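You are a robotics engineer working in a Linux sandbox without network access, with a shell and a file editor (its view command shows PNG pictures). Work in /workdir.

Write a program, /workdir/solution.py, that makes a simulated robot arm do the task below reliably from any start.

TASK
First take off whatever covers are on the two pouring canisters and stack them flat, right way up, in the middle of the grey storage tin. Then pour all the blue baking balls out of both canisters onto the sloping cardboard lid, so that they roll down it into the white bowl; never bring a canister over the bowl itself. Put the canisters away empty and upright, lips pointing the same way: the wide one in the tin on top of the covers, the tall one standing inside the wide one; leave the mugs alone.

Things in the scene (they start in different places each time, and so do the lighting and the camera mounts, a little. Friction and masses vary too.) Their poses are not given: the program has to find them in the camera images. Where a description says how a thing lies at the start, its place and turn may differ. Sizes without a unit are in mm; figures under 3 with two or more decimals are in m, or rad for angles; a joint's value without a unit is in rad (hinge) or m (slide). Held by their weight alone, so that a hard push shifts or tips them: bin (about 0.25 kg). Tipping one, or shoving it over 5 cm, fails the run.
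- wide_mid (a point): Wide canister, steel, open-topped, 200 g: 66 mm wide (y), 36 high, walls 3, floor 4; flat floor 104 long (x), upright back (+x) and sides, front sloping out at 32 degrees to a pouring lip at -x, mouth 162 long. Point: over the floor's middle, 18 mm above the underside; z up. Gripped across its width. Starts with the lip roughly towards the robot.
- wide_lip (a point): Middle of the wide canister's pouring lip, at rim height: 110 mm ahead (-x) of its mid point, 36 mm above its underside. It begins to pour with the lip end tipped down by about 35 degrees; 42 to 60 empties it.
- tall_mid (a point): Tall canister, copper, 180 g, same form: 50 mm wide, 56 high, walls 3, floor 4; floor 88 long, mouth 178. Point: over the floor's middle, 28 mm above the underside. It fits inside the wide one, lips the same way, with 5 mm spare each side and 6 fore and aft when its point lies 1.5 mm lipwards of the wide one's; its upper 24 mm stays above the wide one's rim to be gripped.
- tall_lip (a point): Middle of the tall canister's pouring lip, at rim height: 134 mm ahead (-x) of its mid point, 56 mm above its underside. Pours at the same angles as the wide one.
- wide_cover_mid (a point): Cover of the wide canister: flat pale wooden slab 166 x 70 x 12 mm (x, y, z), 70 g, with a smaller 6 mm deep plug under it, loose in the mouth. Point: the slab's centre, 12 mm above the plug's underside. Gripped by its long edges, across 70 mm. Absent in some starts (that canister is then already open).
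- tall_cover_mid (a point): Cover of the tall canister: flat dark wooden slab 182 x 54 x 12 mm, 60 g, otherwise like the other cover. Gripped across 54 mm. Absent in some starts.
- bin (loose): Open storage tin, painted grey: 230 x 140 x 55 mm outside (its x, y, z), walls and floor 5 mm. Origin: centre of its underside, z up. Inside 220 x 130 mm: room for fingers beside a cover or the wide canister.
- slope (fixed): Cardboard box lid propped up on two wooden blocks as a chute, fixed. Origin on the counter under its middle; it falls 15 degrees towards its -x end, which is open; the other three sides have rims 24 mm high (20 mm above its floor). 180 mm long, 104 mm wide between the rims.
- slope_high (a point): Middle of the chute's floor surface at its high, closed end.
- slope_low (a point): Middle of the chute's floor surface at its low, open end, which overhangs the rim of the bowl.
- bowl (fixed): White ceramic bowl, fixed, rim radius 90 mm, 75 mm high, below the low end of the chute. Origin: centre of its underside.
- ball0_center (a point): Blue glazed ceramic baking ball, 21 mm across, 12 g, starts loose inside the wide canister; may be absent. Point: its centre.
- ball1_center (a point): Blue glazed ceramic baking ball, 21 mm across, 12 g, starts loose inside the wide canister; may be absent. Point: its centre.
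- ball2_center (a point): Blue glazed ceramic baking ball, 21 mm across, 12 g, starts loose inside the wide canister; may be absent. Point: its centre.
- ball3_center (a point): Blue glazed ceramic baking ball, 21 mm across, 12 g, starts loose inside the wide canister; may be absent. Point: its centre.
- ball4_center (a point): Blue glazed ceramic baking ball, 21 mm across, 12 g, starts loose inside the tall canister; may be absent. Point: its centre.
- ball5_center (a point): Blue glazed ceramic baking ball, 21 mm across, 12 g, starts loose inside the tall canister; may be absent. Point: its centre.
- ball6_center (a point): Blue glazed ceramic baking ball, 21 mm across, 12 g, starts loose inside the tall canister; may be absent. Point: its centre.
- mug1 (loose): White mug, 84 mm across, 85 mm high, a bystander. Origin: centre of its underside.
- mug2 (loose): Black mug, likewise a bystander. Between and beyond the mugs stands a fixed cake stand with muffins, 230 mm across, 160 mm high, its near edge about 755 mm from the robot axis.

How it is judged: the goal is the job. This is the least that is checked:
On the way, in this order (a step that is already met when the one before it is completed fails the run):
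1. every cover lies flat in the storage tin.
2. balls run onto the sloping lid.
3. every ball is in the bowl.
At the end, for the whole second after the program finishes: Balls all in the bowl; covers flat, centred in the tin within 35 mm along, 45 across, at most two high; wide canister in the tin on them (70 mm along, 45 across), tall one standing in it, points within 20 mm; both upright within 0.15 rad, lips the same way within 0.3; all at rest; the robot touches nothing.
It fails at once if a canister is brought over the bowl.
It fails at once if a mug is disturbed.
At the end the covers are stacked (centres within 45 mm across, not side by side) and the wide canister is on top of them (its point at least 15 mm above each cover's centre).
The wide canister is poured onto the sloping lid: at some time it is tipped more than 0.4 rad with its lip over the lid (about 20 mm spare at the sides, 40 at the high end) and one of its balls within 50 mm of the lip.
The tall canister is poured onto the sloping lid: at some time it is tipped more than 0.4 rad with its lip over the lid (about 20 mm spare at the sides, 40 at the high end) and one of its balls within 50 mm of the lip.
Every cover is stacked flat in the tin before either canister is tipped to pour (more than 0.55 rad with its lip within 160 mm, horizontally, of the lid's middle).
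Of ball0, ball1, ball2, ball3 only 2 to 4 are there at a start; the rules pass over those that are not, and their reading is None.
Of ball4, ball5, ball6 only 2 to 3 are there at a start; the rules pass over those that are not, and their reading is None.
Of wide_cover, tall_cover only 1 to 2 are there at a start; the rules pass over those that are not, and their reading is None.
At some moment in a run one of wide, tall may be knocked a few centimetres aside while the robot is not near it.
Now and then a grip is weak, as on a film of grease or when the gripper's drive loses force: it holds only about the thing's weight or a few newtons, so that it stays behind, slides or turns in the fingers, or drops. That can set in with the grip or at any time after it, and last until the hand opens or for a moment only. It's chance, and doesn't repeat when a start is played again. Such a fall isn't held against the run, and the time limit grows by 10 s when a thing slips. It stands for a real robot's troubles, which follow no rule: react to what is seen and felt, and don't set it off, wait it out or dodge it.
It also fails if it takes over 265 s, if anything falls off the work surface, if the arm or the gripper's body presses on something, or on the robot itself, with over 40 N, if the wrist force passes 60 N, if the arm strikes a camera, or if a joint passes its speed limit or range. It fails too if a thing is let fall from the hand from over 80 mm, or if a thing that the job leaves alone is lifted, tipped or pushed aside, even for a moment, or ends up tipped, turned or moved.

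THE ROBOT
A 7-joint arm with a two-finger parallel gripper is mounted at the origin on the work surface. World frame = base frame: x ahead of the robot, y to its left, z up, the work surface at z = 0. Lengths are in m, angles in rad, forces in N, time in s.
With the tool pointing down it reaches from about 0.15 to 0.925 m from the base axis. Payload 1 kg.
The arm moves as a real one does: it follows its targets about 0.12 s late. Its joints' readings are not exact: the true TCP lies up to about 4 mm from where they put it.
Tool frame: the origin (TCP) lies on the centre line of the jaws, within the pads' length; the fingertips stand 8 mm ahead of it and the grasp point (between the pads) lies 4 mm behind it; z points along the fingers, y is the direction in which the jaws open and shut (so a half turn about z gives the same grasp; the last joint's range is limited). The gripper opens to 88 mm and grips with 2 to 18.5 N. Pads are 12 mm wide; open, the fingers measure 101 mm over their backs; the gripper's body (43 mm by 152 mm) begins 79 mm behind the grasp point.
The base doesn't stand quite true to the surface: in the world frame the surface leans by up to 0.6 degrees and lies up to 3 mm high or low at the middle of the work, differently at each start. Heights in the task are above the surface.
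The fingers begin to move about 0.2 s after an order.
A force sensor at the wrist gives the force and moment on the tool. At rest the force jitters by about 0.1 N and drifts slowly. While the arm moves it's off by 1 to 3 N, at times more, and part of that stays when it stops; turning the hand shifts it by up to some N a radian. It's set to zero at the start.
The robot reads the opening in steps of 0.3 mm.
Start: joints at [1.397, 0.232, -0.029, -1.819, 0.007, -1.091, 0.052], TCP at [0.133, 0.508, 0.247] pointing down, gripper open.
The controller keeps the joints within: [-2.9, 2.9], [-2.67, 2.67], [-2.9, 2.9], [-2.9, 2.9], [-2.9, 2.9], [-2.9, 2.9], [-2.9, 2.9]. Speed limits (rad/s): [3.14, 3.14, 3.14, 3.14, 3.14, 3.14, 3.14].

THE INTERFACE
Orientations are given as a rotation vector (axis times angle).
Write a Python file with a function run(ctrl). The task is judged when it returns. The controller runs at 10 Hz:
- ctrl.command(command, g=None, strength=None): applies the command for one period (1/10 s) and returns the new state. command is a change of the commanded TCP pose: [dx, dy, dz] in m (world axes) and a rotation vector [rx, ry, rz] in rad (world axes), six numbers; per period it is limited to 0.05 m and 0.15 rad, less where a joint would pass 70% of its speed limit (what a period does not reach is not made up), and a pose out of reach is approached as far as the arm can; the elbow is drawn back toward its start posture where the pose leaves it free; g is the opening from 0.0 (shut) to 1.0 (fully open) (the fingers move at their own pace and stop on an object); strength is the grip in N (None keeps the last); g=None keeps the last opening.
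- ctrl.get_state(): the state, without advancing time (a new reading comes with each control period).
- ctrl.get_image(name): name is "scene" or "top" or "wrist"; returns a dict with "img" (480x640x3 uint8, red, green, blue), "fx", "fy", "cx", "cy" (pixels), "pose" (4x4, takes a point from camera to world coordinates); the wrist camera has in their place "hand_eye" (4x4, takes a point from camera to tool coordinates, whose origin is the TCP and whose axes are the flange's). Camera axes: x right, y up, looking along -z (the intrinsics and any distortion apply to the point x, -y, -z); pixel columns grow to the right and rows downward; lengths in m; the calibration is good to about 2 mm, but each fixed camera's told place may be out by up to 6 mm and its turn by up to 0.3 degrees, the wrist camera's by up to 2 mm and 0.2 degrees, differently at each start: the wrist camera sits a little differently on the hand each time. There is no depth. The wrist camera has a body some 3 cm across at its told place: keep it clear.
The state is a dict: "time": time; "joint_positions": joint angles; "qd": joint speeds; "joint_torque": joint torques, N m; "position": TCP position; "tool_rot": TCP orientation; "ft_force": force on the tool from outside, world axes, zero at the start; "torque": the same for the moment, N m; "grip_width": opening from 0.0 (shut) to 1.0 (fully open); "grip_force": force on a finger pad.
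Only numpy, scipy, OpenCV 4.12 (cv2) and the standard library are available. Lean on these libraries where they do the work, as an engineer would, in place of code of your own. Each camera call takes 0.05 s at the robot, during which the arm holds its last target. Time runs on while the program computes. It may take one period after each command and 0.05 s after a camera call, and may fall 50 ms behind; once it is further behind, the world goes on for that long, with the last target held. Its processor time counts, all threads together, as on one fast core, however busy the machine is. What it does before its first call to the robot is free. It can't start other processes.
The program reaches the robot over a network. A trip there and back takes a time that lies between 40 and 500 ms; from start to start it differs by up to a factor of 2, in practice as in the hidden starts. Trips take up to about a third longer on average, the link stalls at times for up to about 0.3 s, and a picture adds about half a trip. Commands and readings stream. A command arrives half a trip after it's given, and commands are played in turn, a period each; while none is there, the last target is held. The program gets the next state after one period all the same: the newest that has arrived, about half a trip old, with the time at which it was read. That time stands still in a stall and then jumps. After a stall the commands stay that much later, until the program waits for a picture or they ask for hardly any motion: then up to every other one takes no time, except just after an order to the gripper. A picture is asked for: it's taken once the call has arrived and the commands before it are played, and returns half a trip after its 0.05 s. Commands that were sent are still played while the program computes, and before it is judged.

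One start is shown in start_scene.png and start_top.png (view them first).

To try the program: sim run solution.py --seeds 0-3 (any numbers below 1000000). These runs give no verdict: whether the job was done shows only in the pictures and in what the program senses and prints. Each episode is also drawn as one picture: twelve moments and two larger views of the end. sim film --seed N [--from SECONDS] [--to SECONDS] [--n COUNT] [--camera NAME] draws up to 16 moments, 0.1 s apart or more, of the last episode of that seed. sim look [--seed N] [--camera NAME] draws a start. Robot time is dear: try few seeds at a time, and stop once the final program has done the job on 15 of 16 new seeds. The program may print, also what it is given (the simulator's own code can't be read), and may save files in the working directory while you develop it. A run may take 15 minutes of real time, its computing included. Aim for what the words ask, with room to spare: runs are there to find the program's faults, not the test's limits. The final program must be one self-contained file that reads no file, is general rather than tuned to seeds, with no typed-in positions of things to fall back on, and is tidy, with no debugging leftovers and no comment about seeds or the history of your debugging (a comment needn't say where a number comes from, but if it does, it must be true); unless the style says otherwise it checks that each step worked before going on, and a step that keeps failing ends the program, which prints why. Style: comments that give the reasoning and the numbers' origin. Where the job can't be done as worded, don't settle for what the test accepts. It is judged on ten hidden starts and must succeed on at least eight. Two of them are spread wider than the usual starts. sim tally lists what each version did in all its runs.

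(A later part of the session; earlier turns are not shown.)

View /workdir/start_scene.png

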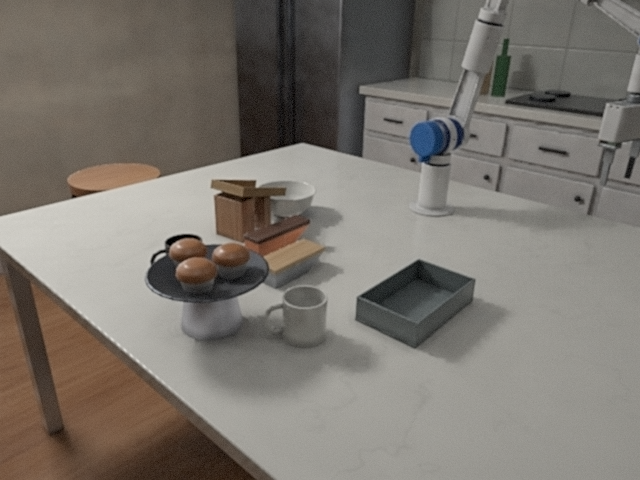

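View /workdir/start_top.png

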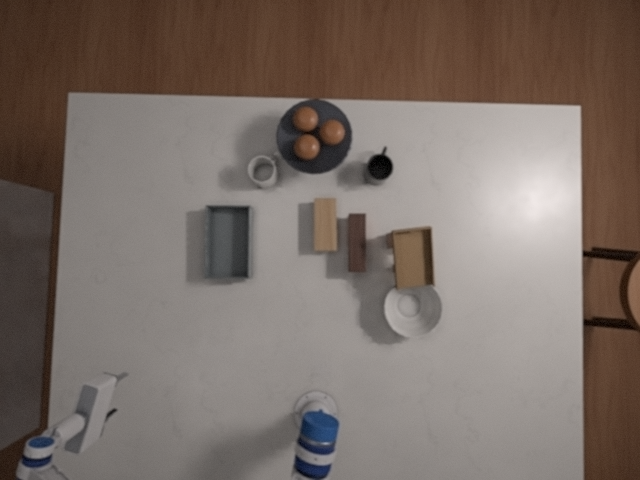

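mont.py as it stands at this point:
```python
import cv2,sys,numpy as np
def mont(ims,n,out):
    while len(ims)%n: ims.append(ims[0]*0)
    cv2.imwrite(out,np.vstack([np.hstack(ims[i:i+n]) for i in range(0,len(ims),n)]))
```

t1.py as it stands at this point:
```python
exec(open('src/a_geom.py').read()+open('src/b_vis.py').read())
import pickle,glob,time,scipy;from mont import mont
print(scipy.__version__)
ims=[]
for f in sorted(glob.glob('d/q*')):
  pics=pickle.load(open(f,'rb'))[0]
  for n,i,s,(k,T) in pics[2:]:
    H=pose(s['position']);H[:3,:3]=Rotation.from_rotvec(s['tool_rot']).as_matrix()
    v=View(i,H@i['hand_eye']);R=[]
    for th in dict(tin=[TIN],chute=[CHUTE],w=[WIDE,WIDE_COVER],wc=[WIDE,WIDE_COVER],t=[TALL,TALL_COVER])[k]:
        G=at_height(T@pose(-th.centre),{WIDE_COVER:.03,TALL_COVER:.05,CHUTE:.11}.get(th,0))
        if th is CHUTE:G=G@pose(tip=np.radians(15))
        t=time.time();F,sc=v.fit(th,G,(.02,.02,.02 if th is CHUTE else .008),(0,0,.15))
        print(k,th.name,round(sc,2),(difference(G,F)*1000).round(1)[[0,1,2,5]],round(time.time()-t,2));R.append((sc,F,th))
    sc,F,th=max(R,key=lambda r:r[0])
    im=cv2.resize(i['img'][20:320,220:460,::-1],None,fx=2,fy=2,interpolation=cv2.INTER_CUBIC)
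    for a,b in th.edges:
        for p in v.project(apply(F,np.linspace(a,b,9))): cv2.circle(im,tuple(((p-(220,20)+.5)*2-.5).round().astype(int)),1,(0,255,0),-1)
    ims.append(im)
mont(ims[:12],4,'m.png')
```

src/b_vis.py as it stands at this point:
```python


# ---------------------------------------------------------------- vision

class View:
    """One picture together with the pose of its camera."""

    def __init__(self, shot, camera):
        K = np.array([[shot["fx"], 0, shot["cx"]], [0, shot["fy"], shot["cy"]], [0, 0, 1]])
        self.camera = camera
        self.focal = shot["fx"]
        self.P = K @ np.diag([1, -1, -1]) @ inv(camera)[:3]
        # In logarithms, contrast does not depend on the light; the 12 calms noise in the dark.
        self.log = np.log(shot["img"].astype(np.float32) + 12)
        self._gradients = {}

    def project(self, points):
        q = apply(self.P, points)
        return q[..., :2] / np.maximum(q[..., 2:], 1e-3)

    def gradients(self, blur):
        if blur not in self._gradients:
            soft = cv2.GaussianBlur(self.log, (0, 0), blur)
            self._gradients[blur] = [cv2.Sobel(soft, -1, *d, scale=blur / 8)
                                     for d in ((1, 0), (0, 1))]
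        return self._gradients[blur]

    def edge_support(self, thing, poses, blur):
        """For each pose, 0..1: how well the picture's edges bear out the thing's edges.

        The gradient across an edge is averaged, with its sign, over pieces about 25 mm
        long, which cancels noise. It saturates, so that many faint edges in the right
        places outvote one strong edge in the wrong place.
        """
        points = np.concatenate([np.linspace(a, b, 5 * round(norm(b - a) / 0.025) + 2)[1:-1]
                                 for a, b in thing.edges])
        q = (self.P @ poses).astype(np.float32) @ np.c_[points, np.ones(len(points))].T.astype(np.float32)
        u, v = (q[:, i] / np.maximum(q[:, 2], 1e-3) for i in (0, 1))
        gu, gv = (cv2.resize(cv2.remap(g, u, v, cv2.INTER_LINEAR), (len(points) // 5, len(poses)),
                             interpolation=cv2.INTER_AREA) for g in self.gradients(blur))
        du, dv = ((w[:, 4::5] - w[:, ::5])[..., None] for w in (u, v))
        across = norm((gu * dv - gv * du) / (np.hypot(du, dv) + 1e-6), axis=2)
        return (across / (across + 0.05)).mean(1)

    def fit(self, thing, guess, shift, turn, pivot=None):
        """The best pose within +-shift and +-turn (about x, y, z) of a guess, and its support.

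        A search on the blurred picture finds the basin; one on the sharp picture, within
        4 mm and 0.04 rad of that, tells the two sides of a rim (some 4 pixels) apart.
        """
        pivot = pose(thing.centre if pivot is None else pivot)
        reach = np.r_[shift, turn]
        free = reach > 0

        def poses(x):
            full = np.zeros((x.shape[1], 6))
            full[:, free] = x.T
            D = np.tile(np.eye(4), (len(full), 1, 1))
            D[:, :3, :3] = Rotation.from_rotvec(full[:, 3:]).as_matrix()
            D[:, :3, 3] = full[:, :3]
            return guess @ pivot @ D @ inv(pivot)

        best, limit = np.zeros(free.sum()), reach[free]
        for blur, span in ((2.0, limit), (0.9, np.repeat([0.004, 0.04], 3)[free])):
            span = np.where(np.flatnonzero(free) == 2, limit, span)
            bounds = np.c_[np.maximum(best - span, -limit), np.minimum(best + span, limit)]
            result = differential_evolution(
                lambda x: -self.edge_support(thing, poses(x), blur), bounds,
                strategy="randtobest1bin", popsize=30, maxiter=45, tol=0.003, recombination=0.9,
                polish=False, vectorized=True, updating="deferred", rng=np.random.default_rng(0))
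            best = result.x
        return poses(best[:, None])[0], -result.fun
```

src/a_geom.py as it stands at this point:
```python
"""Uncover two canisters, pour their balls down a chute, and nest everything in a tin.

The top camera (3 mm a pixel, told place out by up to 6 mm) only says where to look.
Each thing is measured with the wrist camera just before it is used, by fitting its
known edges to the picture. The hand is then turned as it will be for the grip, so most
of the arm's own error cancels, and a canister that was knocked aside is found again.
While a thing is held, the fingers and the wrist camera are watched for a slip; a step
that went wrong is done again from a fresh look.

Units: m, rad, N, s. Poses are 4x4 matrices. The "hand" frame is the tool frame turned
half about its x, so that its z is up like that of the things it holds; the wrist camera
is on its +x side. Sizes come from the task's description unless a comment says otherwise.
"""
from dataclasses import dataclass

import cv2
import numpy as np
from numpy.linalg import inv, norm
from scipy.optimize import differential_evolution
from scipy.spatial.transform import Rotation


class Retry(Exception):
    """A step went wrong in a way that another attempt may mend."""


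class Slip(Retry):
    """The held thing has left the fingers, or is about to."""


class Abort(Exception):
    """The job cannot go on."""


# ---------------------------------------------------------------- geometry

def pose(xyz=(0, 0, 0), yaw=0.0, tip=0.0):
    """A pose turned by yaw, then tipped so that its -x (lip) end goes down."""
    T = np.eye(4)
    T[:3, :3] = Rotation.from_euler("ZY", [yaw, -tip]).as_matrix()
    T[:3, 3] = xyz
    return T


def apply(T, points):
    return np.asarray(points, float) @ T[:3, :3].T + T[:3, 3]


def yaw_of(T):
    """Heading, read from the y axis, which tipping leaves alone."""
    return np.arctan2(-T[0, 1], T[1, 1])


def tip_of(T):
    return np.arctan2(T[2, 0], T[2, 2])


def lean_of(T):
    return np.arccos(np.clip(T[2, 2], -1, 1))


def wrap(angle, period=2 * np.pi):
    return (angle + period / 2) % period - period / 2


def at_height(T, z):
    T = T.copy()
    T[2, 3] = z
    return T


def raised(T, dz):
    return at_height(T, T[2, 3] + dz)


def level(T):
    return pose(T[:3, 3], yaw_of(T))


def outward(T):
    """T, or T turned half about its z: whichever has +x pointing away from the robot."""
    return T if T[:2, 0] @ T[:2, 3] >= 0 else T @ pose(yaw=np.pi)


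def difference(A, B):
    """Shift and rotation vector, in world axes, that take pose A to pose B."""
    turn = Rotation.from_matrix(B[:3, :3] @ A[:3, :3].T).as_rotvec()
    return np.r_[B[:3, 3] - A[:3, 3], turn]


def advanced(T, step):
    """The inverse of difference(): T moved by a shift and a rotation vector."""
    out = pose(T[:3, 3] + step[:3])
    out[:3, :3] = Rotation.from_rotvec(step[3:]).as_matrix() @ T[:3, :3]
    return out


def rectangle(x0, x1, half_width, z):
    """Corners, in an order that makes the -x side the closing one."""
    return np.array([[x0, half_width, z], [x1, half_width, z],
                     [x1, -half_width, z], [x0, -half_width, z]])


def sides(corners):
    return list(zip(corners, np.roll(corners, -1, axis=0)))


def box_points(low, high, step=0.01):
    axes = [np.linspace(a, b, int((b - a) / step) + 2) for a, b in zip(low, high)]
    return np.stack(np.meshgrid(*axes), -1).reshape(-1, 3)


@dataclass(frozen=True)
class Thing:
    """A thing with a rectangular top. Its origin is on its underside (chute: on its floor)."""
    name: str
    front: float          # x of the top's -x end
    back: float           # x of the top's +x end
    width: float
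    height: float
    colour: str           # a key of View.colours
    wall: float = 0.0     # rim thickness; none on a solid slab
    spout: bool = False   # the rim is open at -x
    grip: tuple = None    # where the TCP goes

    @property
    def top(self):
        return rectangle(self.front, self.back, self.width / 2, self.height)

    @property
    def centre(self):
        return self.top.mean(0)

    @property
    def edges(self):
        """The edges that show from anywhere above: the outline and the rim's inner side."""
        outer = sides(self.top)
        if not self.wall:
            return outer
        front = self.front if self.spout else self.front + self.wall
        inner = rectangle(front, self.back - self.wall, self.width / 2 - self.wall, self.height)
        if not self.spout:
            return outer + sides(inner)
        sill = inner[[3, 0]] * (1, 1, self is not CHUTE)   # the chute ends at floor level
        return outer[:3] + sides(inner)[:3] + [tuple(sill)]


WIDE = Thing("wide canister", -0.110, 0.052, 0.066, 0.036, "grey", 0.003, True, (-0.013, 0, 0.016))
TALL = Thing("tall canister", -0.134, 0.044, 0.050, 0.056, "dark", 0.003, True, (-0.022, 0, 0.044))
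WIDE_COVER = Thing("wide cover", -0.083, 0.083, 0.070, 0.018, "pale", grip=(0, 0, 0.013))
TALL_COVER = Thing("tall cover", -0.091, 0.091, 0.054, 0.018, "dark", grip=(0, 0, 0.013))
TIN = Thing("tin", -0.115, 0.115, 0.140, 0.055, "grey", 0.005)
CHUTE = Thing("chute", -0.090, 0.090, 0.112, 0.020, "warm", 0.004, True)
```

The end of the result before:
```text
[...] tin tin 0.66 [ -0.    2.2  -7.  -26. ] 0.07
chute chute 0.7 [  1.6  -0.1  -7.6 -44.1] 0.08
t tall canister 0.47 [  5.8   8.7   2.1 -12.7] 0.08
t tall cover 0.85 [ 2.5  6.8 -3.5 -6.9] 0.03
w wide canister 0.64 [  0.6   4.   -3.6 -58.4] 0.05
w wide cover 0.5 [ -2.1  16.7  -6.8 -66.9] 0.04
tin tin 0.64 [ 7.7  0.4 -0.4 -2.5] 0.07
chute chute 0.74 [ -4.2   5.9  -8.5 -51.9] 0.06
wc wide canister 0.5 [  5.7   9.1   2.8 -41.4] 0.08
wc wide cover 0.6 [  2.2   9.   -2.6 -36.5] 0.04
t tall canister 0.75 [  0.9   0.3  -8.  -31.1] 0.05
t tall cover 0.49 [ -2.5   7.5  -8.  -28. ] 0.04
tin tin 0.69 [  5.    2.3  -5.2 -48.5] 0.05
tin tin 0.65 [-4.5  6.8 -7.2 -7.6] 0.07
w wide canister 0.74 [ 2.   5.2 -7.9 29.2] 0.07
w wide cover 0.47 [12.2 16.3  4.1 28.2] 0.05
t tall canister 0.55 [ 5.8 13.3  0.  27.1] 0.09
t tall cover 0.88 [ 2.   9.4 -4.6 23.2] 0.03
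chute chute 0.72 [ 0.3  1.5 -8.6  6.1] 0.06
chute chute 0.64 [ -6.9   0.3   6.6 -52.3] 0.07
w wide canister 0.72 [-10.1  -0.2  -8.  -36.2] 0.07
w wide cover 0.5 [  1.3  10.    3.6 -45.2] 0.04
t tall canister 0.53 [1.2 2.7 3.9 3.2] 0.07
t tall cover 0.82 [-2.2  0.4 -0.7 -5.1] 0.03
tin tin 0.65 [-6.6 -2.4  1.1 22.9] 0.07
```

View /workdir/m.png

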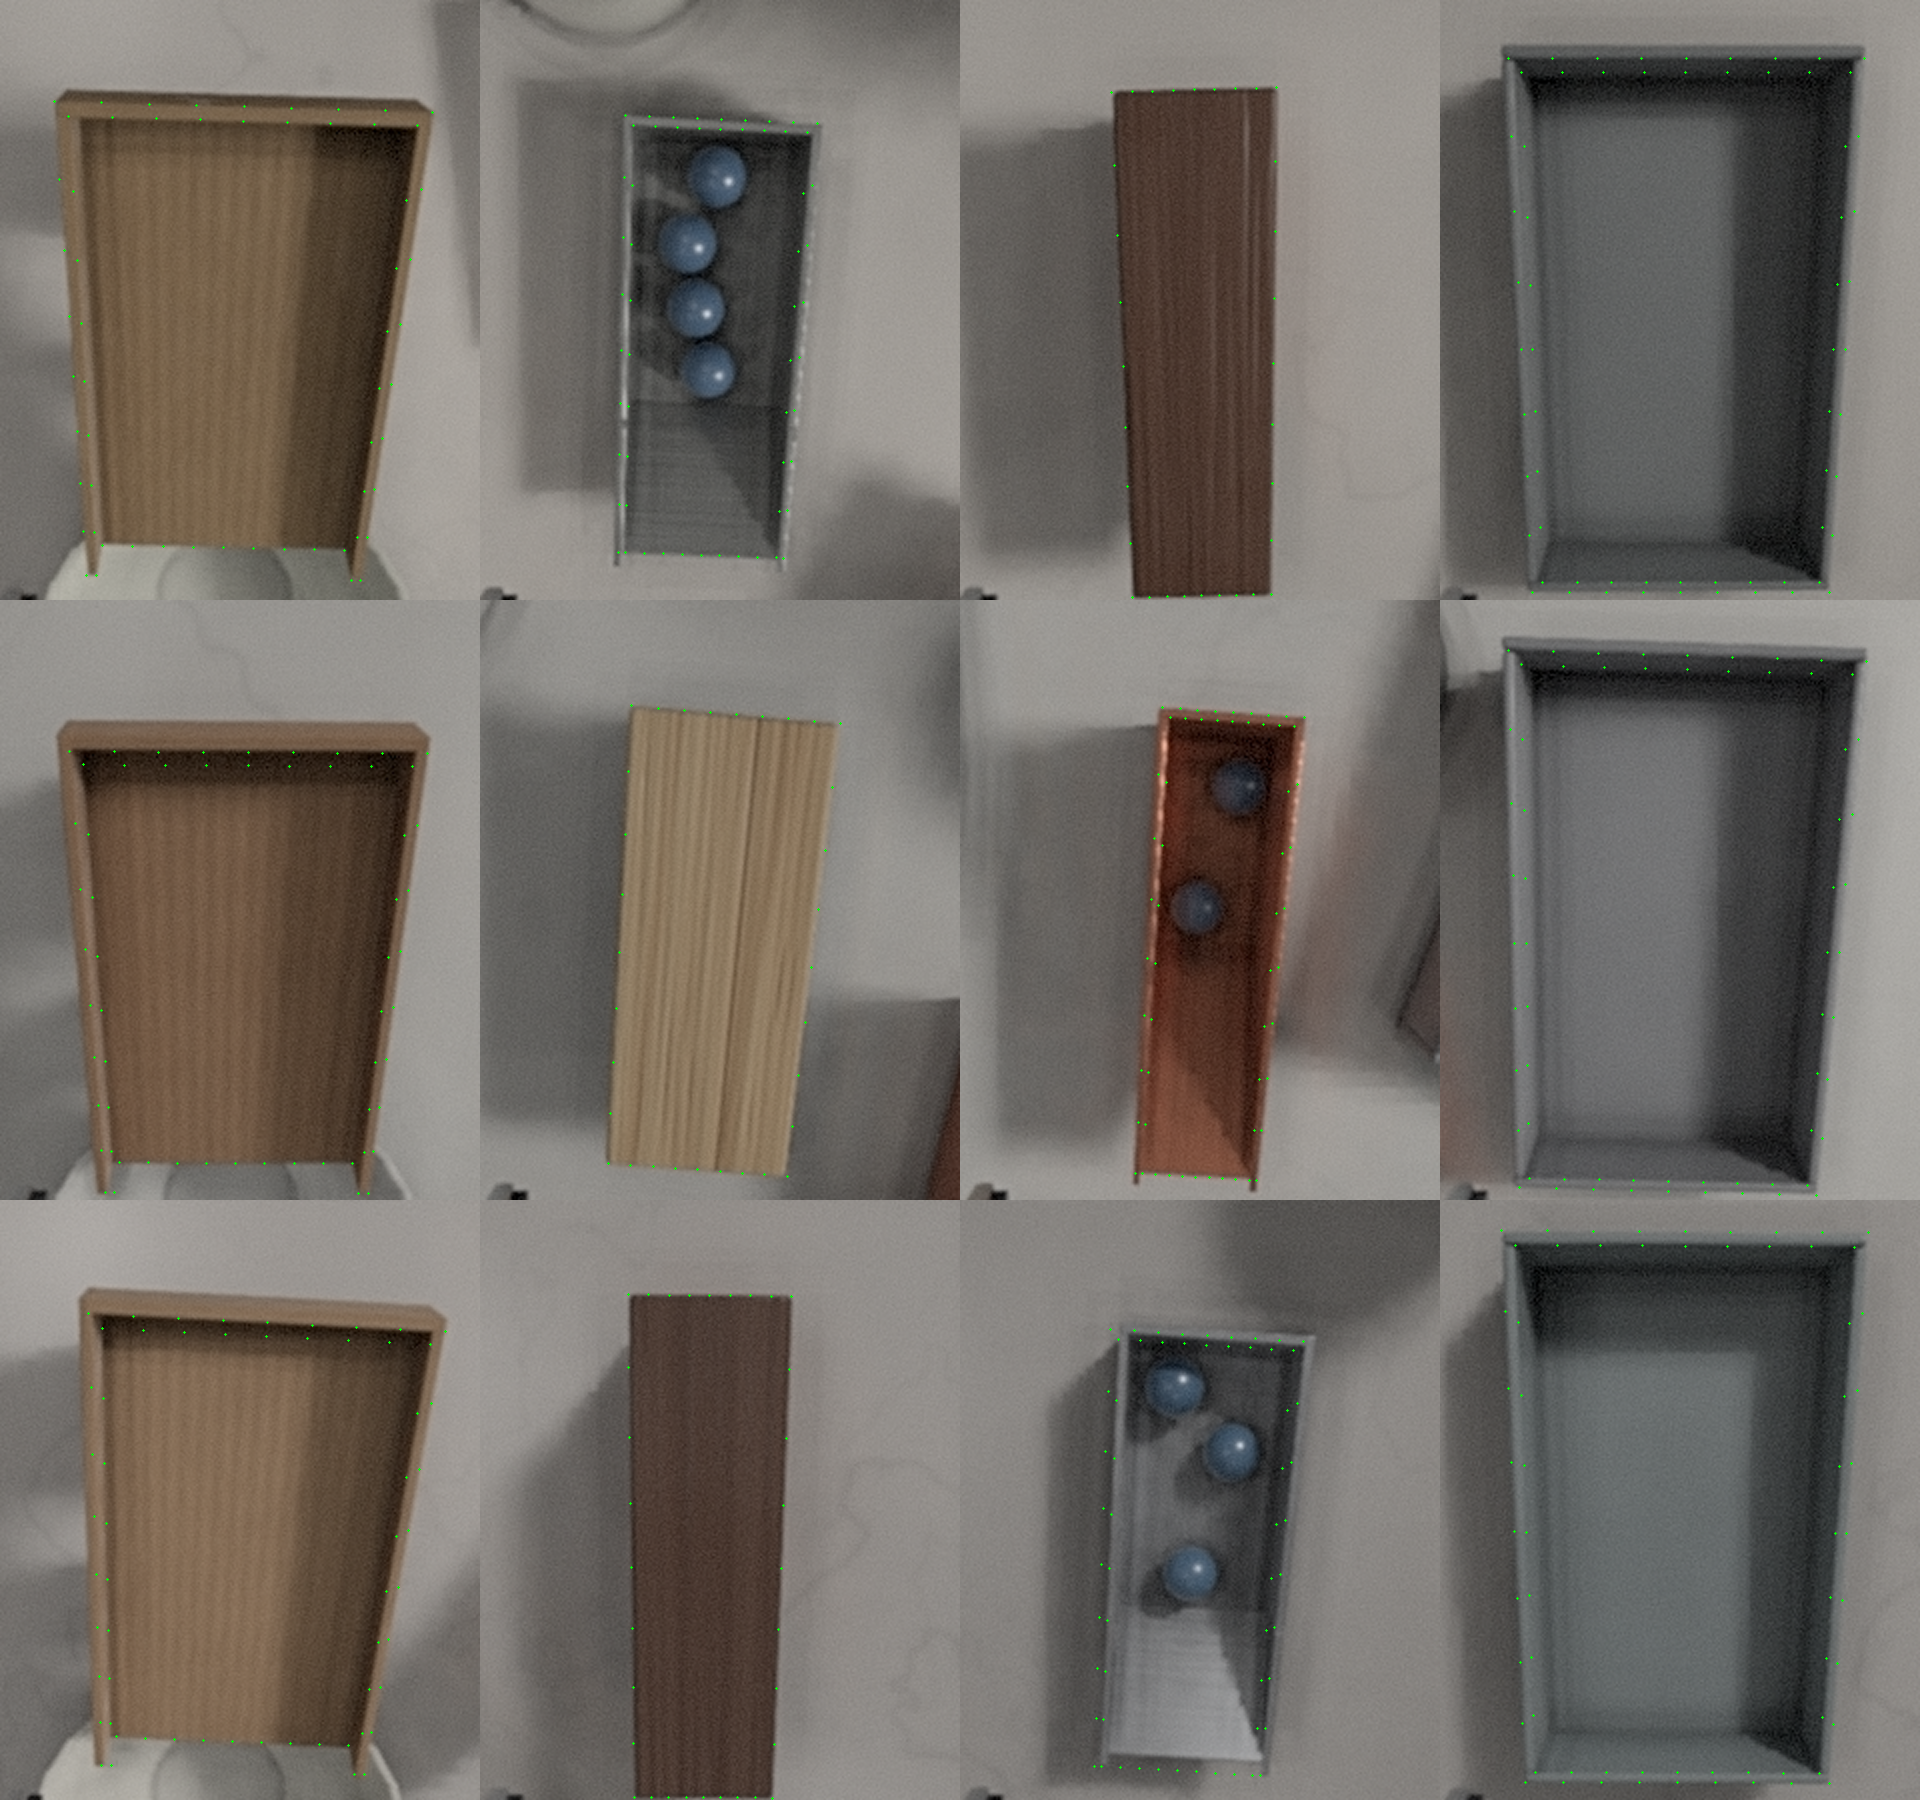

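```bash
cd /workdir; python3 - <<'E'
s=open('src/b_vis.py').read()
s=s.replace('''        # In logarithms, contrast does not depend on the light; the 12 calms noise in the dark.
        self.log = np.log(shot["img"].astype(np.float32) + 12)
''','''        self.rgb = shot["img"].astype(np.float32) + 12   # the 12 calms ratios in the dark
''')
s=s.replace('''        if blur not in self._gradients:
            soft = cv2.GaussianBlur(self.log, (0, 0), blur)
            self._gradients[blur] = [cv2.Sobel(soft, -1, *d, scale=blur / 8)
''','''        """Gradients of brightness and of two hues, relative to the local light.

        Taking off a wider blur removes most of the soft borders of shadows.
        """
        if blur not in self._gradients:
            mixed = cv2.transform(self.rgb, np.array([[.33, .34, .33], [1, 0, -1], [-.5, 1, -.5]]))
            wide = cv2.GaussianBlur(mixed, (0, 0), 3 * blur)
            sharp = cv2.GaussianBlur(mixed, (0, 0), blur) - wide
            light = cv2.blur(mixed[..., 0], (21, 21))[..., None]
            self._gradients[blur] = [cv2.Sobel(sharp, -1, *d, scale=blur / 8) / light
''')
s=s.replace("(across / (across + 0.05)).mean(1)","(across ** 1.5 / (across ** 1.5 + 0.03 ** 1.5)).mean(1)")
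s=s.replace("np.repeat([0.004, 0.04], 3)","np.repeat([0.008, 0.05], 3)").replace("4 mm and 0.04","8 mm and 0.05").replace('strategy="randtobest1bin", popsize=30, maxiter=45, tol=0.003','strategy="rand1bin", popsize=30, maxiter=80, tol=0.01')
open('src/b_vis.py','w').write(s)
s=open('src/a_geom.py').read()
s=s.replace("    spout: bool = False   # the rim is open at -x\n","    spout: tuple = None   # x and z of the edge the balls run over, if the rim is open at -x\n")
s=s.replace("""        sill = inner[[3, 0]] * (1, 1, self is not CHUTE)   # the chute ends at floor level
""","""        sill = inner[[3, 0]]
        sill[:, [0, 2]] = self.spout
""")
s=s.replace("0.003, True, (-0.013","0.003,\n             spout=(-0.106, 0.035), grip=(-0.013").replace("0.003, True, (-0.022","0.003,\n             spout=(-0.130, 0.055), grip=(-0.022").replace("0.004, True)","0.004, spout=(-0.090, 0.0))")
open('src/a_geom.py','w').write(s)
E
python3 t1.py
```

View /workdir/m.png

```text
1.16.1
chute chute 0.65 [  3.3   5.8   7.1 -21.2] 0.24
w wide canister 0.73 [  2.4   5.3   0.1 -41.6] 0.14
w wide cover 0.43 [ -4.9  10.   -6.1 -40.4] 0.11
t tall canister 0.55 [ 7.   9.4  0.5 28. ] 0.14
t tall cover 0.83 [ 3.2  2.8 -0.7 23.3] 0.07
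tin tin 0.5 [ 3.5  2.9 -1.3  4. ] 0.2
chute chute 0.66 [-7.1  2.5 -3.1 -3.8] 0.16
wc wide canister 0.38 [  6.9   8.2   8.  -79.8] 0.18
wc wide cover 0.57 [  2.8   5.1  -0.8 -76.5] 0.08
t tall canister 0.7 [  0.8  -6.1  -0.3 -75.5] 0.1
t tall cover 0.42 [ -4.9  -5.4  -7.8 -73.7] 0.11
tin tin 0.49 [  4.4   6.3   0.6 -27.2] 0.22
chute chute 0.6 [  1.9   0.1  -7.  -42.3] 0.16
t tall canister 0.45 [ 4.6  3.4  5.7 -4.9] 0.12
t tall cover 0.83 [ 2.6  6.7 -3.1 -6.1] 0.07
w wide canister 0.61 [  2.    1.1  -3.2 -59. ] 0.15
w wide cover 0.39 [ -2.8   8.6  -8.  -63.6] 0.12
tin tin 0.46 [ 4.3  1.7 -8.  -2.9] 0.23
chute chute 0.64 [ -3.8   5.8  -7.6 -52.6] 0.21
wc wide canister 0.47 [  5.    9.3   4.  -40.5] 0.16
wc wide cover 0.53 [  2.2   8.8  -2.3 -34.1] 0.08
t tall canister 0.67 [ -1.9   1.9  -7.8 -29.5] 0.12
t tall cover 0.4 [ -2.5   7.5  -7.9 -25.8] 0.1
tin tin 0.56 [  5.1   5.5  -4.  -47.4] 0.19
tin tin 0.51 [-1.1  8.3 -0.3 -5.1] 0.24
w wide canister 0.64 [ 0.8  3.7 -3.4 27.5] 0.14
w wide cover 0.39 [-2.5 -1.1 -8.  21.2] 0.12
t tall canister 0.53 [ 7.1 11.8  8.  16.2] 0.16
t tall cover 0.87 [ 2.1  9.4 -4.4 21.2] 0.08
chute chute 0.6 [ 0.8  1.5 -8.   6. ] 0.2
chute chute 0.57 [ -7.    0.1   6.1 -53.6] 0.24
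w wide canister 0.76 [-10.3  -0.9  -3.4 -35. ] 0.15
w wide cover 0.44 [-13.7   5.6  -8.  -41.1] 0.12
t tall canister 0.52 [ 0.6  3.   8.  -2.4] 0.17
t tall cover 0.78 [-2.3  0.2 -0.4 -3.7] 0.08
tin tin 0.5 [-6.7 -0.9 -7.8 22.8] 0.25
```

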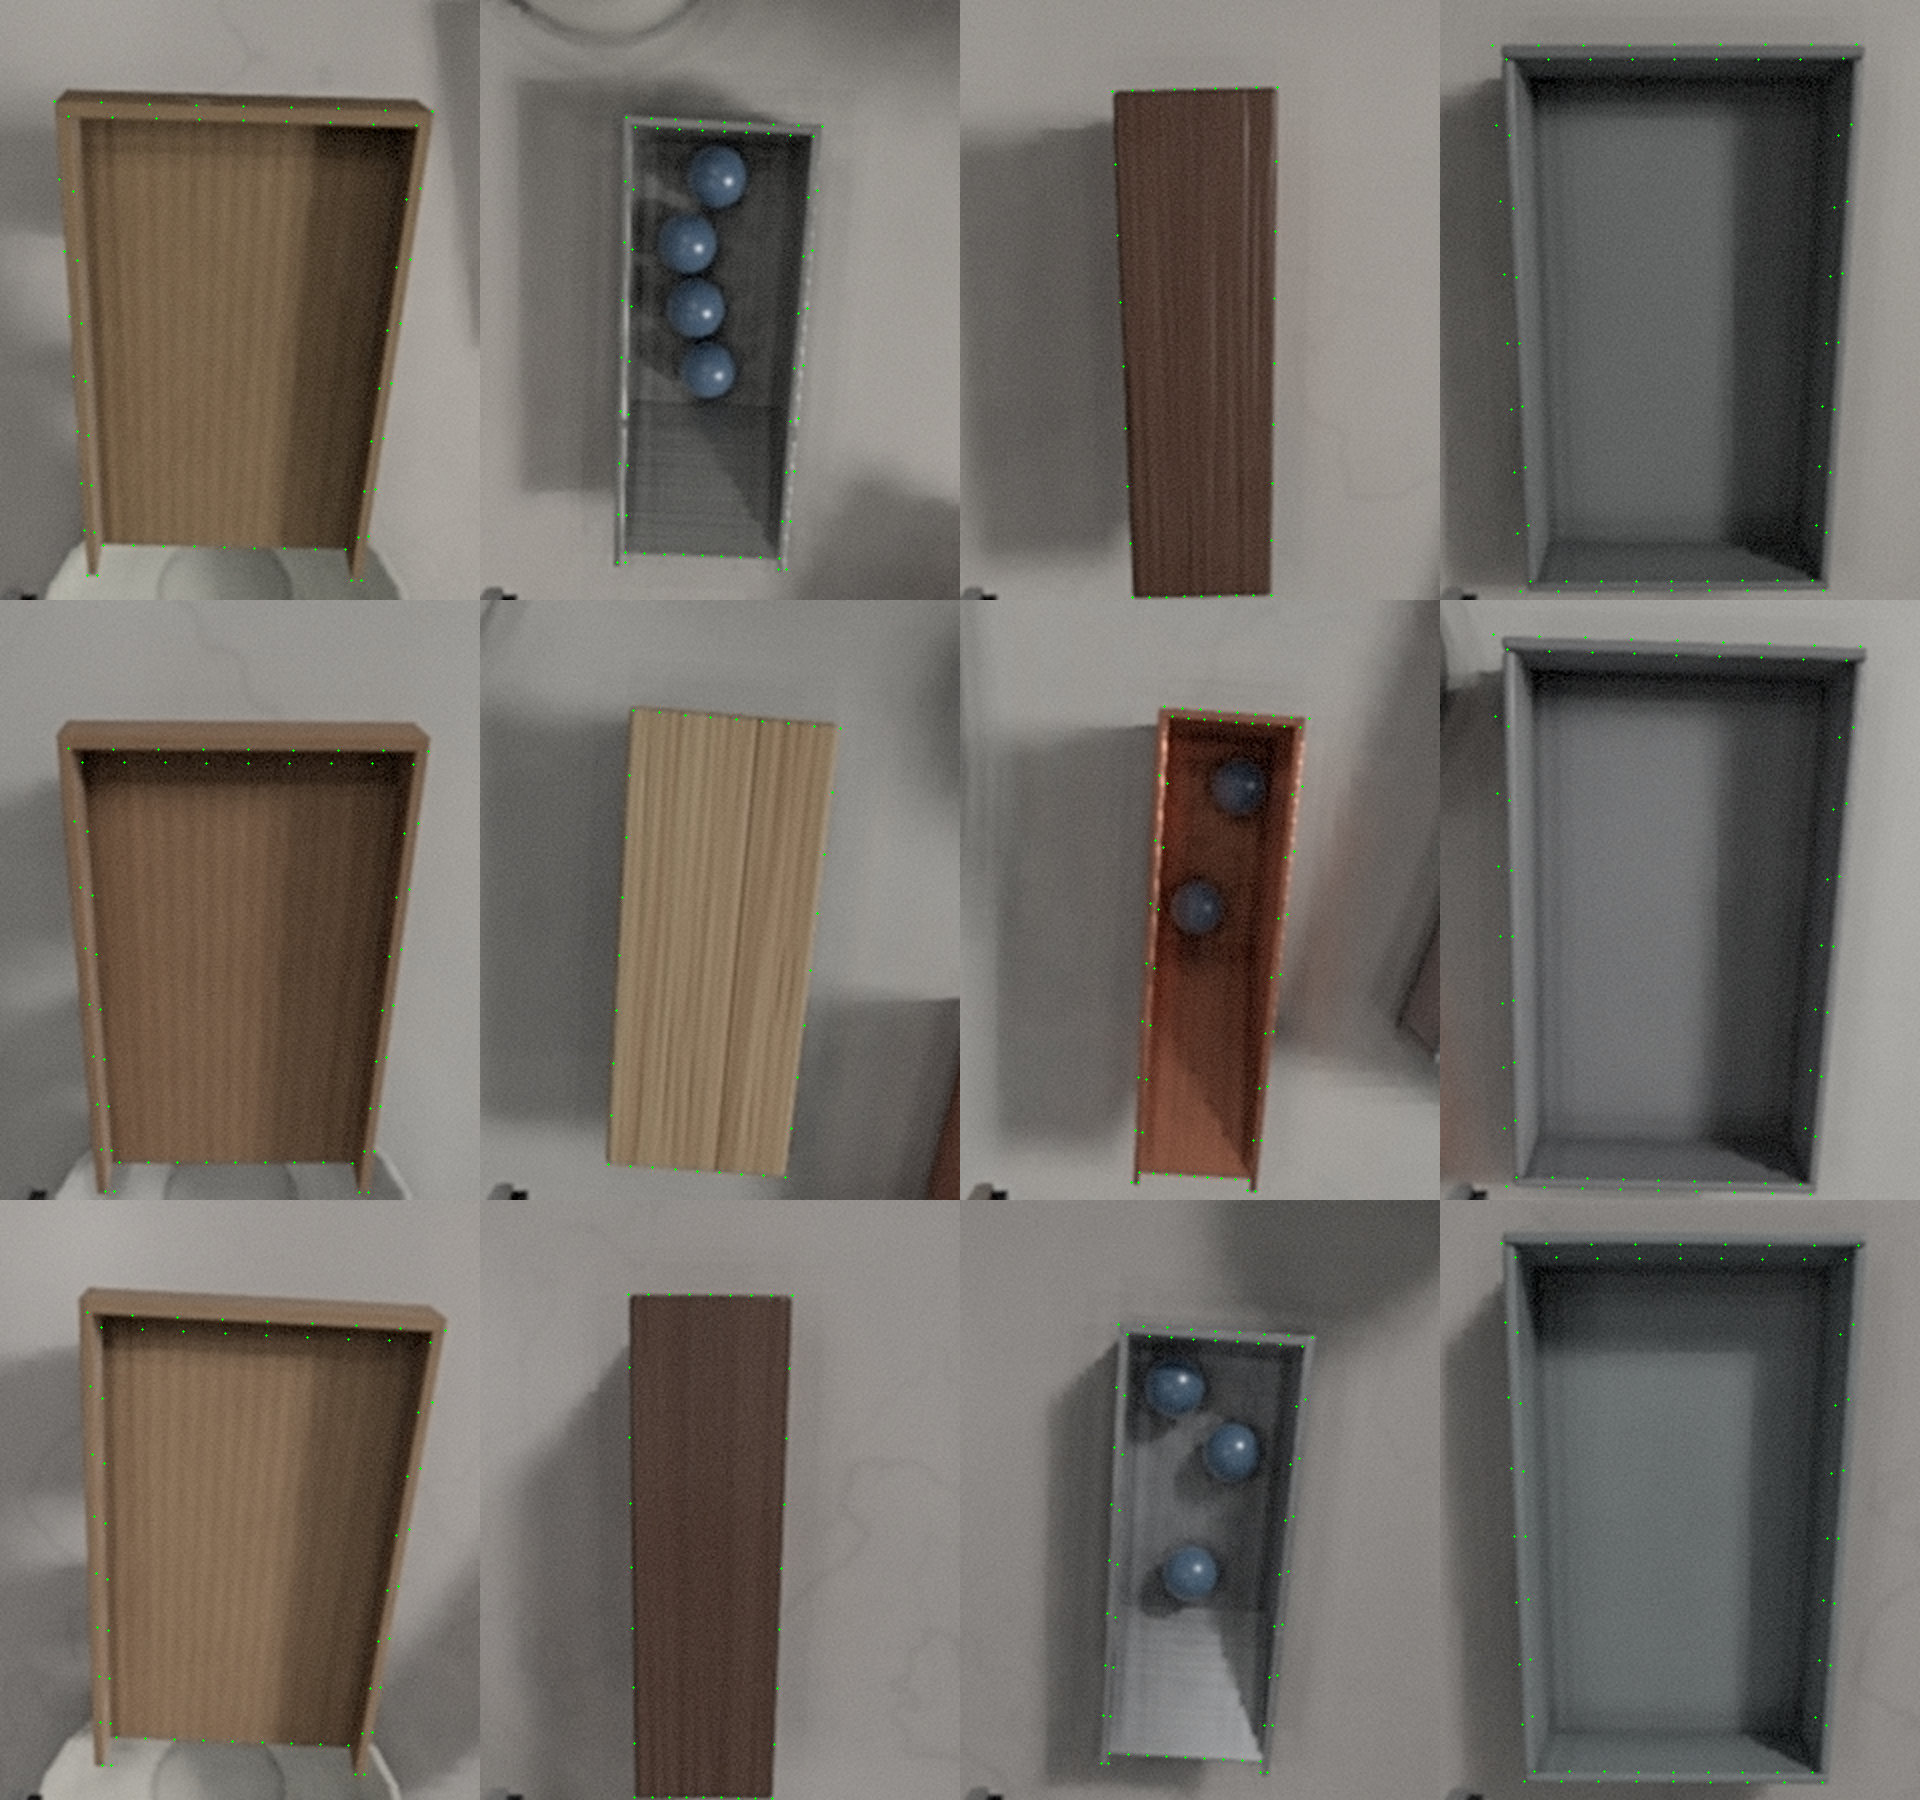

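```bash
cd /workdir; python3 - <<'E'
s=open('src/a_geom.py').read()
a=s.index("        outer = sides(self.top)"); b=s.index("WIDE = Thing")
s=s[:a]+'''        outer = sides(self.top)
        if not self.spout:
            return outer
        inner = rectangle(self.front, self.back - self.wall, self.width / 2 - self.wall, self.height)
        sill = inner[[3, 0]]
        sill[:, [0, 2]] = self.spout
        edges = outer[:3] + sides(inner)[:3] + [tuple(sill)]
        if self is CHUTE:   # it slopes, so the foot of its 24 mm end wall shows too
            edges.append(tuple(self.top[1:3] - (0, 0, 0.024)))
        return edges

    @property
    def underside(self):
        """Points on the underside. A canister's floor is as long before its origin as behind."""
        points = box_points((self.front, -self.width / 2, 0), (self.back, self.width / 2, 0), 0.006)[::2]
        if self.spout:
            points[:, 2] = np.interp(points[:, 0], [self.front, -self.back], [self.height - self.wall, 0])
        return points

    def outside(self, T, points):
        """How far points lie, seen from above, outside the thing at pose T (negative: inside)."""
        middle = apply(T, self.centre)
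        local = apply(inv(pose(middle, yaw_of(T))), points)[..., :2]
        half = np.array([(self.back - self.front) * np.cos(tip_of(T)), self.width]) / 2
        return (abs(local) - half).max(-1)


'''+s[b:]
s=s.replace("the outline and the rim's inner side","the outline, and inside a spout's rim")
s+='''COVERS = {WIDE: WIDE_COVER, TALL: TALL_COVER}

PLUG = 0.006              # depth of a cover's plug
CANISTER_FLOOR = 0.004
TIN_FLOOR = 0.005
BALL_RADIUS = 0.0105
BOWL_RADIUS, BOWL_HEIGHT = 0.090, 0.075
CHUTE_SLOPE = np.radians(15)
# The chute's low end just clears the bowl's rim, which puts its middle about this high.
# This only centres the search: the height is fitted.
CHUTE_HEIGHT = 0.118
STAND_REACH, STAND_HEIGHT = 0.755, 0.160
'''
open('src/a_geom.py','w').write(s)
s=open('src/b_vis.py').read()
s=s.replace('''    def gradients(self''','''    def on_plane(self, pixel, z):
        """The point at height z that a pixel shows."""
        x, y, w = np.linalg.solve(np.c_[self.P[:, :2], self.P[:, 2:] @ (z, 1)], (*pixel, 1))
        return np.array([x / w, y / w, z])

    @cached_property
    def colours(self):
        """Per pixel, 0..1 for each colour class. The limits were read off sample pictures.

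        Colours are log ratios to the white counter, which takes out the tint and strength
        of the light. The counter is what is bright in blue, short of its highlights.
        """
        log = np.log(cv2.GaussianBlur(self.rgb, (0, 0), 0.8))
        some = log[::4, ::4].reshape(-1, 3)
        low, high = np.percentile(some[:, 2], (65, 92))
        r, g, b = cv2.split(log - np.median(some[(some[:, 2] >= low) & (some[:, 2] <= high)], 0))

        def ramp(x, off, on):
            return np.clip((x - off) / (on - off), 0, 1)

        warm = ramp(r - b, 0.08, 0.20)
        return {"warm": warm,
                "pale": warm * ramp(g, -0.75, -0.50),
                "dark": warm * ramp(g, -0.30, -0.50),
                "grey": (1 - warm) * (0.5 + 0.5 * ramp(g, -0.05, -0.25)) * ramp(g, -1.6, -1.2),
                "blue": ramp(b - r, 0.10, 0.30) * ramp(b - g, 0.03, 0.10)}

    def colour_share(self, thing, T):
        """How much of the thing's top, at pose T, shows the thing's colour."""
        mask = np.zeros(self.rgb.shape[:2], np.uint8)
        cv2.fillConvexPoly(mask, self.project(apply(T, thing.top)).round().astype(np.int32), 1)
        return cv2.mean(self.colours[thing.colour], mask)[0]

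    def balls(self, z):
        """Centres of the blue balls in view, taking them to lie at height z."""
        mask = (cv2.GaussianBlur(self.colours["blue"], (0, 0), 1) > 0.4).astype(np.uint8)
        outlines, _ = cv2.findContours(mask, cv2.RETR_EXTERNAL, cv2.CHAIN_APPROX_SIMPLE)
        cv2.drawContours(mask, outlines, -1, 1, cv2.FILLED)   # fills the glaze's highlights
        depth = cv2.distanceTransform(mask, cv2.DIST_L2, 5)
        radius = self.focal * BALL_RADIUS / (self.camera[2, 3] - z)
        found = []
        while True:
            _, deepest, _, pixel = cv2.minMaxLoc(depth)
            if deepest < 0.35 * radius:
                return found
            if deepest < 1.6 * radius:
                found.append(self.on_plane(pixel, z))
            cv2.circle(depth, pixel, round(1.5 * max(radius, deepest)), 0, cv2.FILLED)

    def scan(self, thing, z, centre, reach, allowed):
        """Search for the thing's top, level at height z, within reach of centre.

        The picture is redrawn to scale at each heading, where box filters score every place
        at once: an edge on all four sides, and the right colour between them. allowed(points)
        says where the thing may be. Returns the pose and a score from 0 to 1.
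        """
        cell = 0.003
        n = 2 * round(reach / cell)
        a, b = round((thing.back - thing.front) / cell / 2), round(thing.width / cell / 2)
        blur = max(0.7, 0.5 * cell * self.focal / (self.camera[2, 3] - z))
        layers = np.dstack([self.colours[thing.colour],
                            np.log(cv2.GaussianBlur(self.rgb[..., 2], (0, 0), blur))])
        to_metres = cell * np.array([[1, 0, -n / 2], [0, 1, -n / 2], [0, 0, 0], [0, 0, 1 / cell]])
        best = None, 0.0
        for yaw in np.radians(np.arange(-90, 90, 5)):
            grid = pose((*centre[:2], z), yaw) @ to_metres
            colour, shade = cv2.split(cv2.warpPerspective(
                layers, self.P @ grid, (n, n), flags=cv2.INTER_LINEAR | cv2.WARP_INVERSE_MAP))
            ends = (abs(cv2.Sobel(shade, -1, 1, 0)) - abs(cv2.Sobel(shade, -1, 0, 1))) / 0.56
            ex = cv2.blur(np.clip(ends, 0, 1), (1, 2 * b - 1)) + 0.05
            ey = cv2.blur(np.clip(-ends, 0, 1), (2 * a - 1, 1)) + 0.05
            border = np.roll(ex, a, 1) * np.roll(ex, -a, 1) * np.roll(ey, b, 0) * np.roll(ey, -b, 0)
            score = np.sqrt(np.sqrt(border)) * cv2.blur(colour, (2 * a - 1, 2 * b - 1))
            rows, cols = np.nonzero(score > max(best[1], 0.15))
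            places = np.c_[cols, rows, np.ones(len(rows))] @ grid[:3].T
            values = score[rows, cols] * allowed(places)
            if len(values) and values.max() > best[1]:
                best = outward(pose(places[values.argmax()], yaw)) @ pose(-thing.centre), values.max()
        return best

    def gradients(self''')
open('src/b_vis.py','w').write(s)
s=open('src/a_geom.py').read().replace("import dataclass\n","import dataclass\nfrom functools import cached_property\n");open('src/a_geom.py','w').write(s)
E
sed -i 's/CHUTE:.11}/CHUTE:.118}/; s/round(time.time()-t,2));R/round(time.time()-t,2),"col",round(v.colour_share(th,F),2),"balls",sum(th.outside(F,b)<0 for b in v.balls(.015)));R/' t1.py
cat >> t1.py <<'E'
ims=[]
for f in sorted(glob.glob('d/q*')):
  pics=pickle.load(open(f,'rb'))[0]
  for n,i,s,(k,T) in pics[2:]:
    if k!='chute':continue
    H=pose(s['position']);H[:3,:3]=Rotation.from_rotvec(s['tool_rot']).as_matrix();v=View(i,H@i['hand_eye'])
    F,sc=v.fit(CHUTE,at_height(T,.118)@pose(tip=CHUTE_SLOPE),(.02,.02,.02),(0,0,.15))
    G=at_height(level(F),.075)@np.array([[.0005,0,-.28],[0,-.0005,.12],[0,0,0],[0,0,1]])
    im=cv2.warpPerspective(i['img'][...,::-1].copy(),v.P@G,(480,480),flags=cv2.INTER_LINEAR|cv2.WARP_INVERSE_MAP)
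    cv2.circle(im,(280,240),180,(0,255,0));ims.append(im)
mont(ims,3,'m2.png')
E
python3 t1.py
```

View /workdir/m2.png

```text
1.16.1
chute chute 0.67 [  3.2   5.7  -0.8 -23.9] 0.24 col 0.94 balls 0
w wide canister 0.73 [  2.4   5.3   0.1 -41.6] 0.15 col 0.95 balls 4
w wide cover 0.43 [ -4.9  10.   -6.1 -40.4] 0.12 col 0.0 balls 4
t tall canister 0.55 [ 7.   9.4  0.5 28. ] 0.15 col 0.93 balls 0
t tall cover 0.83 [ 3.2  2.8 -0.7 23.3] 0.08 col 0.97 balls 0
tin tin 0.58 [ 0.3  2.9 -7.9  2.5] 0.17 col 0.97 balls 0
chute chute 0.62 [ -5.3   2.4 -10.4  -6.3] 0.22 col 0.95 balls 0
wc wide canister 0.38 [  6.9   8.2   8.  -79.8] 0.2 col 0.02 balls 0
wc wide cover 0.57 [  2.8   5.1  -0.8 -76.5] 0.08 col 0.99 balls 0
t tall canister 0.7 [  0.8  -6.1  -0.3 -75.5] 0.11 col 0.87 balls 1
t tall cover 0.42 [ -4.9  -5.4  -7.8 -73.7] 0.13 col 0.77 balls 1
tin tin 0.55 [  5.4   5.4  -7.6 -24.6] 0.16 col 0.96 balls 0
chute chute 0.57 [  3.5   0.7 -15.6 -44.3] 0.17 col 0.96 balls 0
t tall canister 0.45 [ 4.6  3.4  5.7 -4.9] 0.14 col 0.97 balls 0
t tall cover 0.83 [ 2.6  6.7 -3.1 -6.1] 0.07 col 0.96 balls 0
w wide canister 0.61 [  2.    1.1  -3.2 -59. ] 0.17 col 0.89 balls 3
w wide cover 0.39 [ -2.8   8.6  -8.  -63.6] 0.13 col 0.0 balls 3
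tin tin 0.57 [ 4.6  3.3 -6.9 -7.4] 0.15 col 0.97 balls 0
chute chute 0.62 [  0.1   7.   -6.2 -53.9] 0.23 col 0.94 balls 0
wc wide canister 0.47 [  5.    9.3   4.  -40.5] 0.18 col 0.0 balls 0
wc wide cover 0.53 [  2.2   8.8  -2.3 -34.1] 0.08 col 0.98 balls 0
t tall canister 0.67 [ -1.9   1.9  -7.8 -29.5] 0.14 col 0.9 balls 0
t tall cover 0.4 [ -2.5   7.5  -7.9 -25.8] 0.11 col 0.8 balls 0
tin tin 0.59 [  3.5   4.8  -8.  -47.9] 0.18 col 0.96 balls 0
tin tin 0.59 [-4.6  7.  -7.4 -5.9] 0.17 col 0.98 balls 0
w wide canister 0.64 [ 0.8  3.7 -3.4 27.5] 0.16 col 0.97 balls 2
w wide cover 0.39 [-2.5 -1.1 -8.  21.2] 0.13 col 0.0 balls 2
t tall canister 0.53 [ 7.1 11.8  8.  16.2] 0.18 col 0.95 balls 0
t tall cover 0.87 [ 2.1  9.4 -4.4 21.2] 0.08 col 0.96 balls 0
chute chute 0.58 [  2.3   1.9 -16.7   4.8] 0.23 col 0.96 balls 0
chute chute 0.59 [ -7.    0.1  -2.  -55.6] 0.23 col 0.94 balls 0
w wide canister 0.76 [-10.3  -0.9  -3.4 -35. ] 0.14 col 0.91 balls 3
w wide cover 0.44 [-13.7   5.6  -8.  -41.1] 0.12 col 0.0 balls 3
t tall canister 0.52 [ 0.6  3.   8.  -2.4] 0.18 col 0.96 balls 0
t tall cover 0.78 [-2.3  0.2 -0.4 -3.7] 0.08 col 0.95 balls 0
tin tin 0.59 [-6.4 -1.  -8.  20.6] 0.17 col 1.0 balls 0
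```

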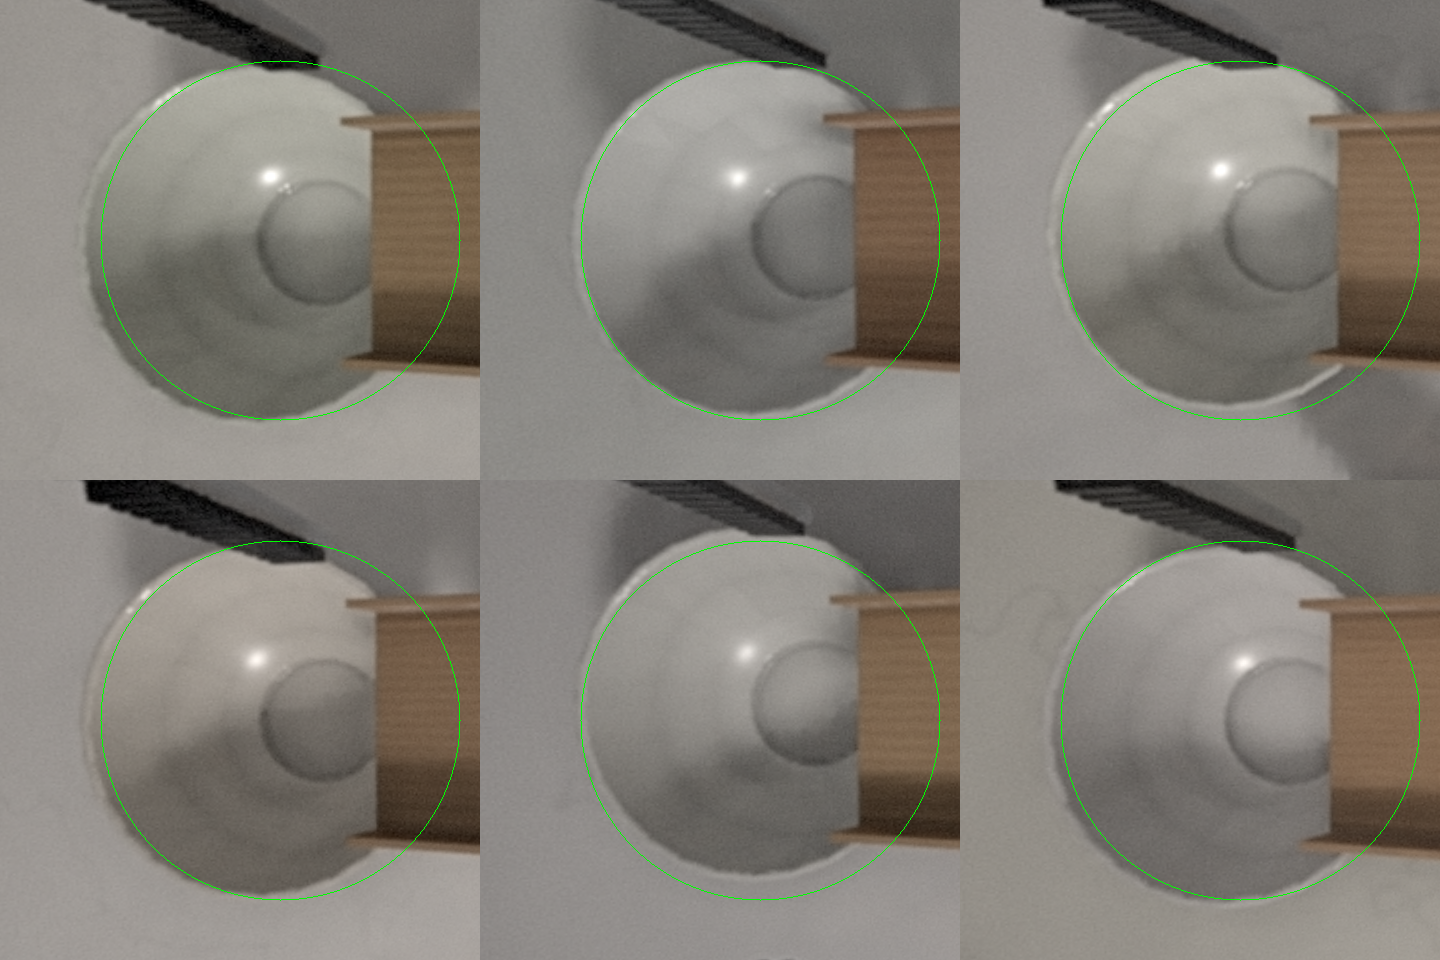

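```bash
cd /workdir; cat > t2.py <<'E'
exec(open('src/a_geom.py').read()+open('src/b_vis.py').read())
import pickle,glob;from mont import mont
for wd,wall,L in((.112,.004,.09),(.110,.003,.09),(.110,.003,.093),(.112,.004,.094)):
 CHUTE=Thing("chute", -0.090, L, wd, 0.020, "warm", wall, spout=(-0.090, 0.0));ims=[];print(wd,L)
 for f in sorted(glob.glob('d/q*')):
  pics=pickle.load(open(f,'rb'))[0];vs=[]
  for n,i,s,(k,T) in pics[2:]:
    H=pose(s['position']);H[:3,:3]=Rotation.from_rotvec(s['tool_rot']).as_matrix();v=View(i,H@i['hand_eye']);vs.append(v)
    if k=='chute':v0=v;T0=T
  G=at_height(T0,.118)@pose(tip=CHUTE_SLOPE)
  F1,s1=v0.fit(CHUTE,G,(.02,.02,.025),(0,0,.15))
  class M(View):
    def __init__(s):pass
    def edge_support(s,*a):return sum(v.edge_support(*a) for v in vs)
  F,sc=M().fit(CHUTE,G,(.02,.02,.025),(0,0,.15));print(F1[:3,3].round(4),round(s1,2),F[:3,3].round(4),round(sc,2))
E
python3 t2.py
```

```text
0.112 0.09
[0.542  0.2868 0.1169] 0.67 [0.5421 0.2868 0.1168] 0.85
[0.4643 0.3092 0.1075] 0.62 [0.4643 0.3092 0.1075] 0.62
[0.4266 0.3785 0.1023] 0.57 [0.4254 0.3801 0.1097] 0.67
[0.5197 0.2562 0.1115] 0.62 [0.5211 0.256  0.113 ] 0.76
[ 0.4518 -0.2849  0.1013] 0.58 [ 0.4519 -0.285   0.1017] 0.58
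[0.499  0.278  0.1157] 0.59 [0.4992 0.2783 0.1168] 0.74
0.11 0.09
[0.5393 0.2849 0.1077] 0.65 [0.5415 0.2869 0.1158] 0.78
[0.4645 0.3093 0.1103] 0.63 [0.4645 0.3093 0.1103] 0.63
[0.425  0.3779 0.1044] 0.57 [0.4261 0.3812 0.1122] 0.67
[0.5177 0.255  0.1054] 0.62 [0.5185 0.2586 0.1064] 0.74
[ 0.452  -0.2843  0.1012] 0.58 [ 0.452  -0.2844  0.1012] 0.58
[0.4985 0.276  0.11  ] 0.56 [0.4991 0.2786 0.1162] 0.69
0.11 0.093
[0.5396 0.285  0.1079] 0.63 [0.542  0.2871 0.1159] 0.77
[0.4618 0.3094 0.1082] 0.63 [0.4618 0.3094 0.1082] 0.63
[0.4241 0.3776 0.104 ] 0.58 [0.4225 0.3792 0.1116] 0.66
[0.5153 0.2559 0.1015] 0.64 [0.5151 0.258  0.1107] 0.73
[ 0.4491 -0.2851  0.1008] 0.6 [ 0.4492 -0.2851  0.101 ] 0.6
[0.4957 0.2771 0.11  ] 0.58 [0.4969 0.28   0.1098] 0.71
0.112 0.094
[0.5391 0.2842 0.1079] 0.69 [0.5381 0.2861 0.1158] 0.79
[0.4607 0.3094 0.1053] 0.65 [0.4607 0.3094 0.1053] 0.65
[0.4232 0.3771 0.1009] 0.59 [0.4247 0.3754 0.0924] 0.65
[0.5159 0.2551 0.1026] 0.62 [0.516  0.255  0.1026] 0.76
[ 0.4482 -0.2859  0.1003] 0.6 [ 0.4482 -0.286   0.1003] 0.6
[0.4952 0.2771 0.1077] 0.6 [0.4953 0.2772 0.1085] 0.71
```

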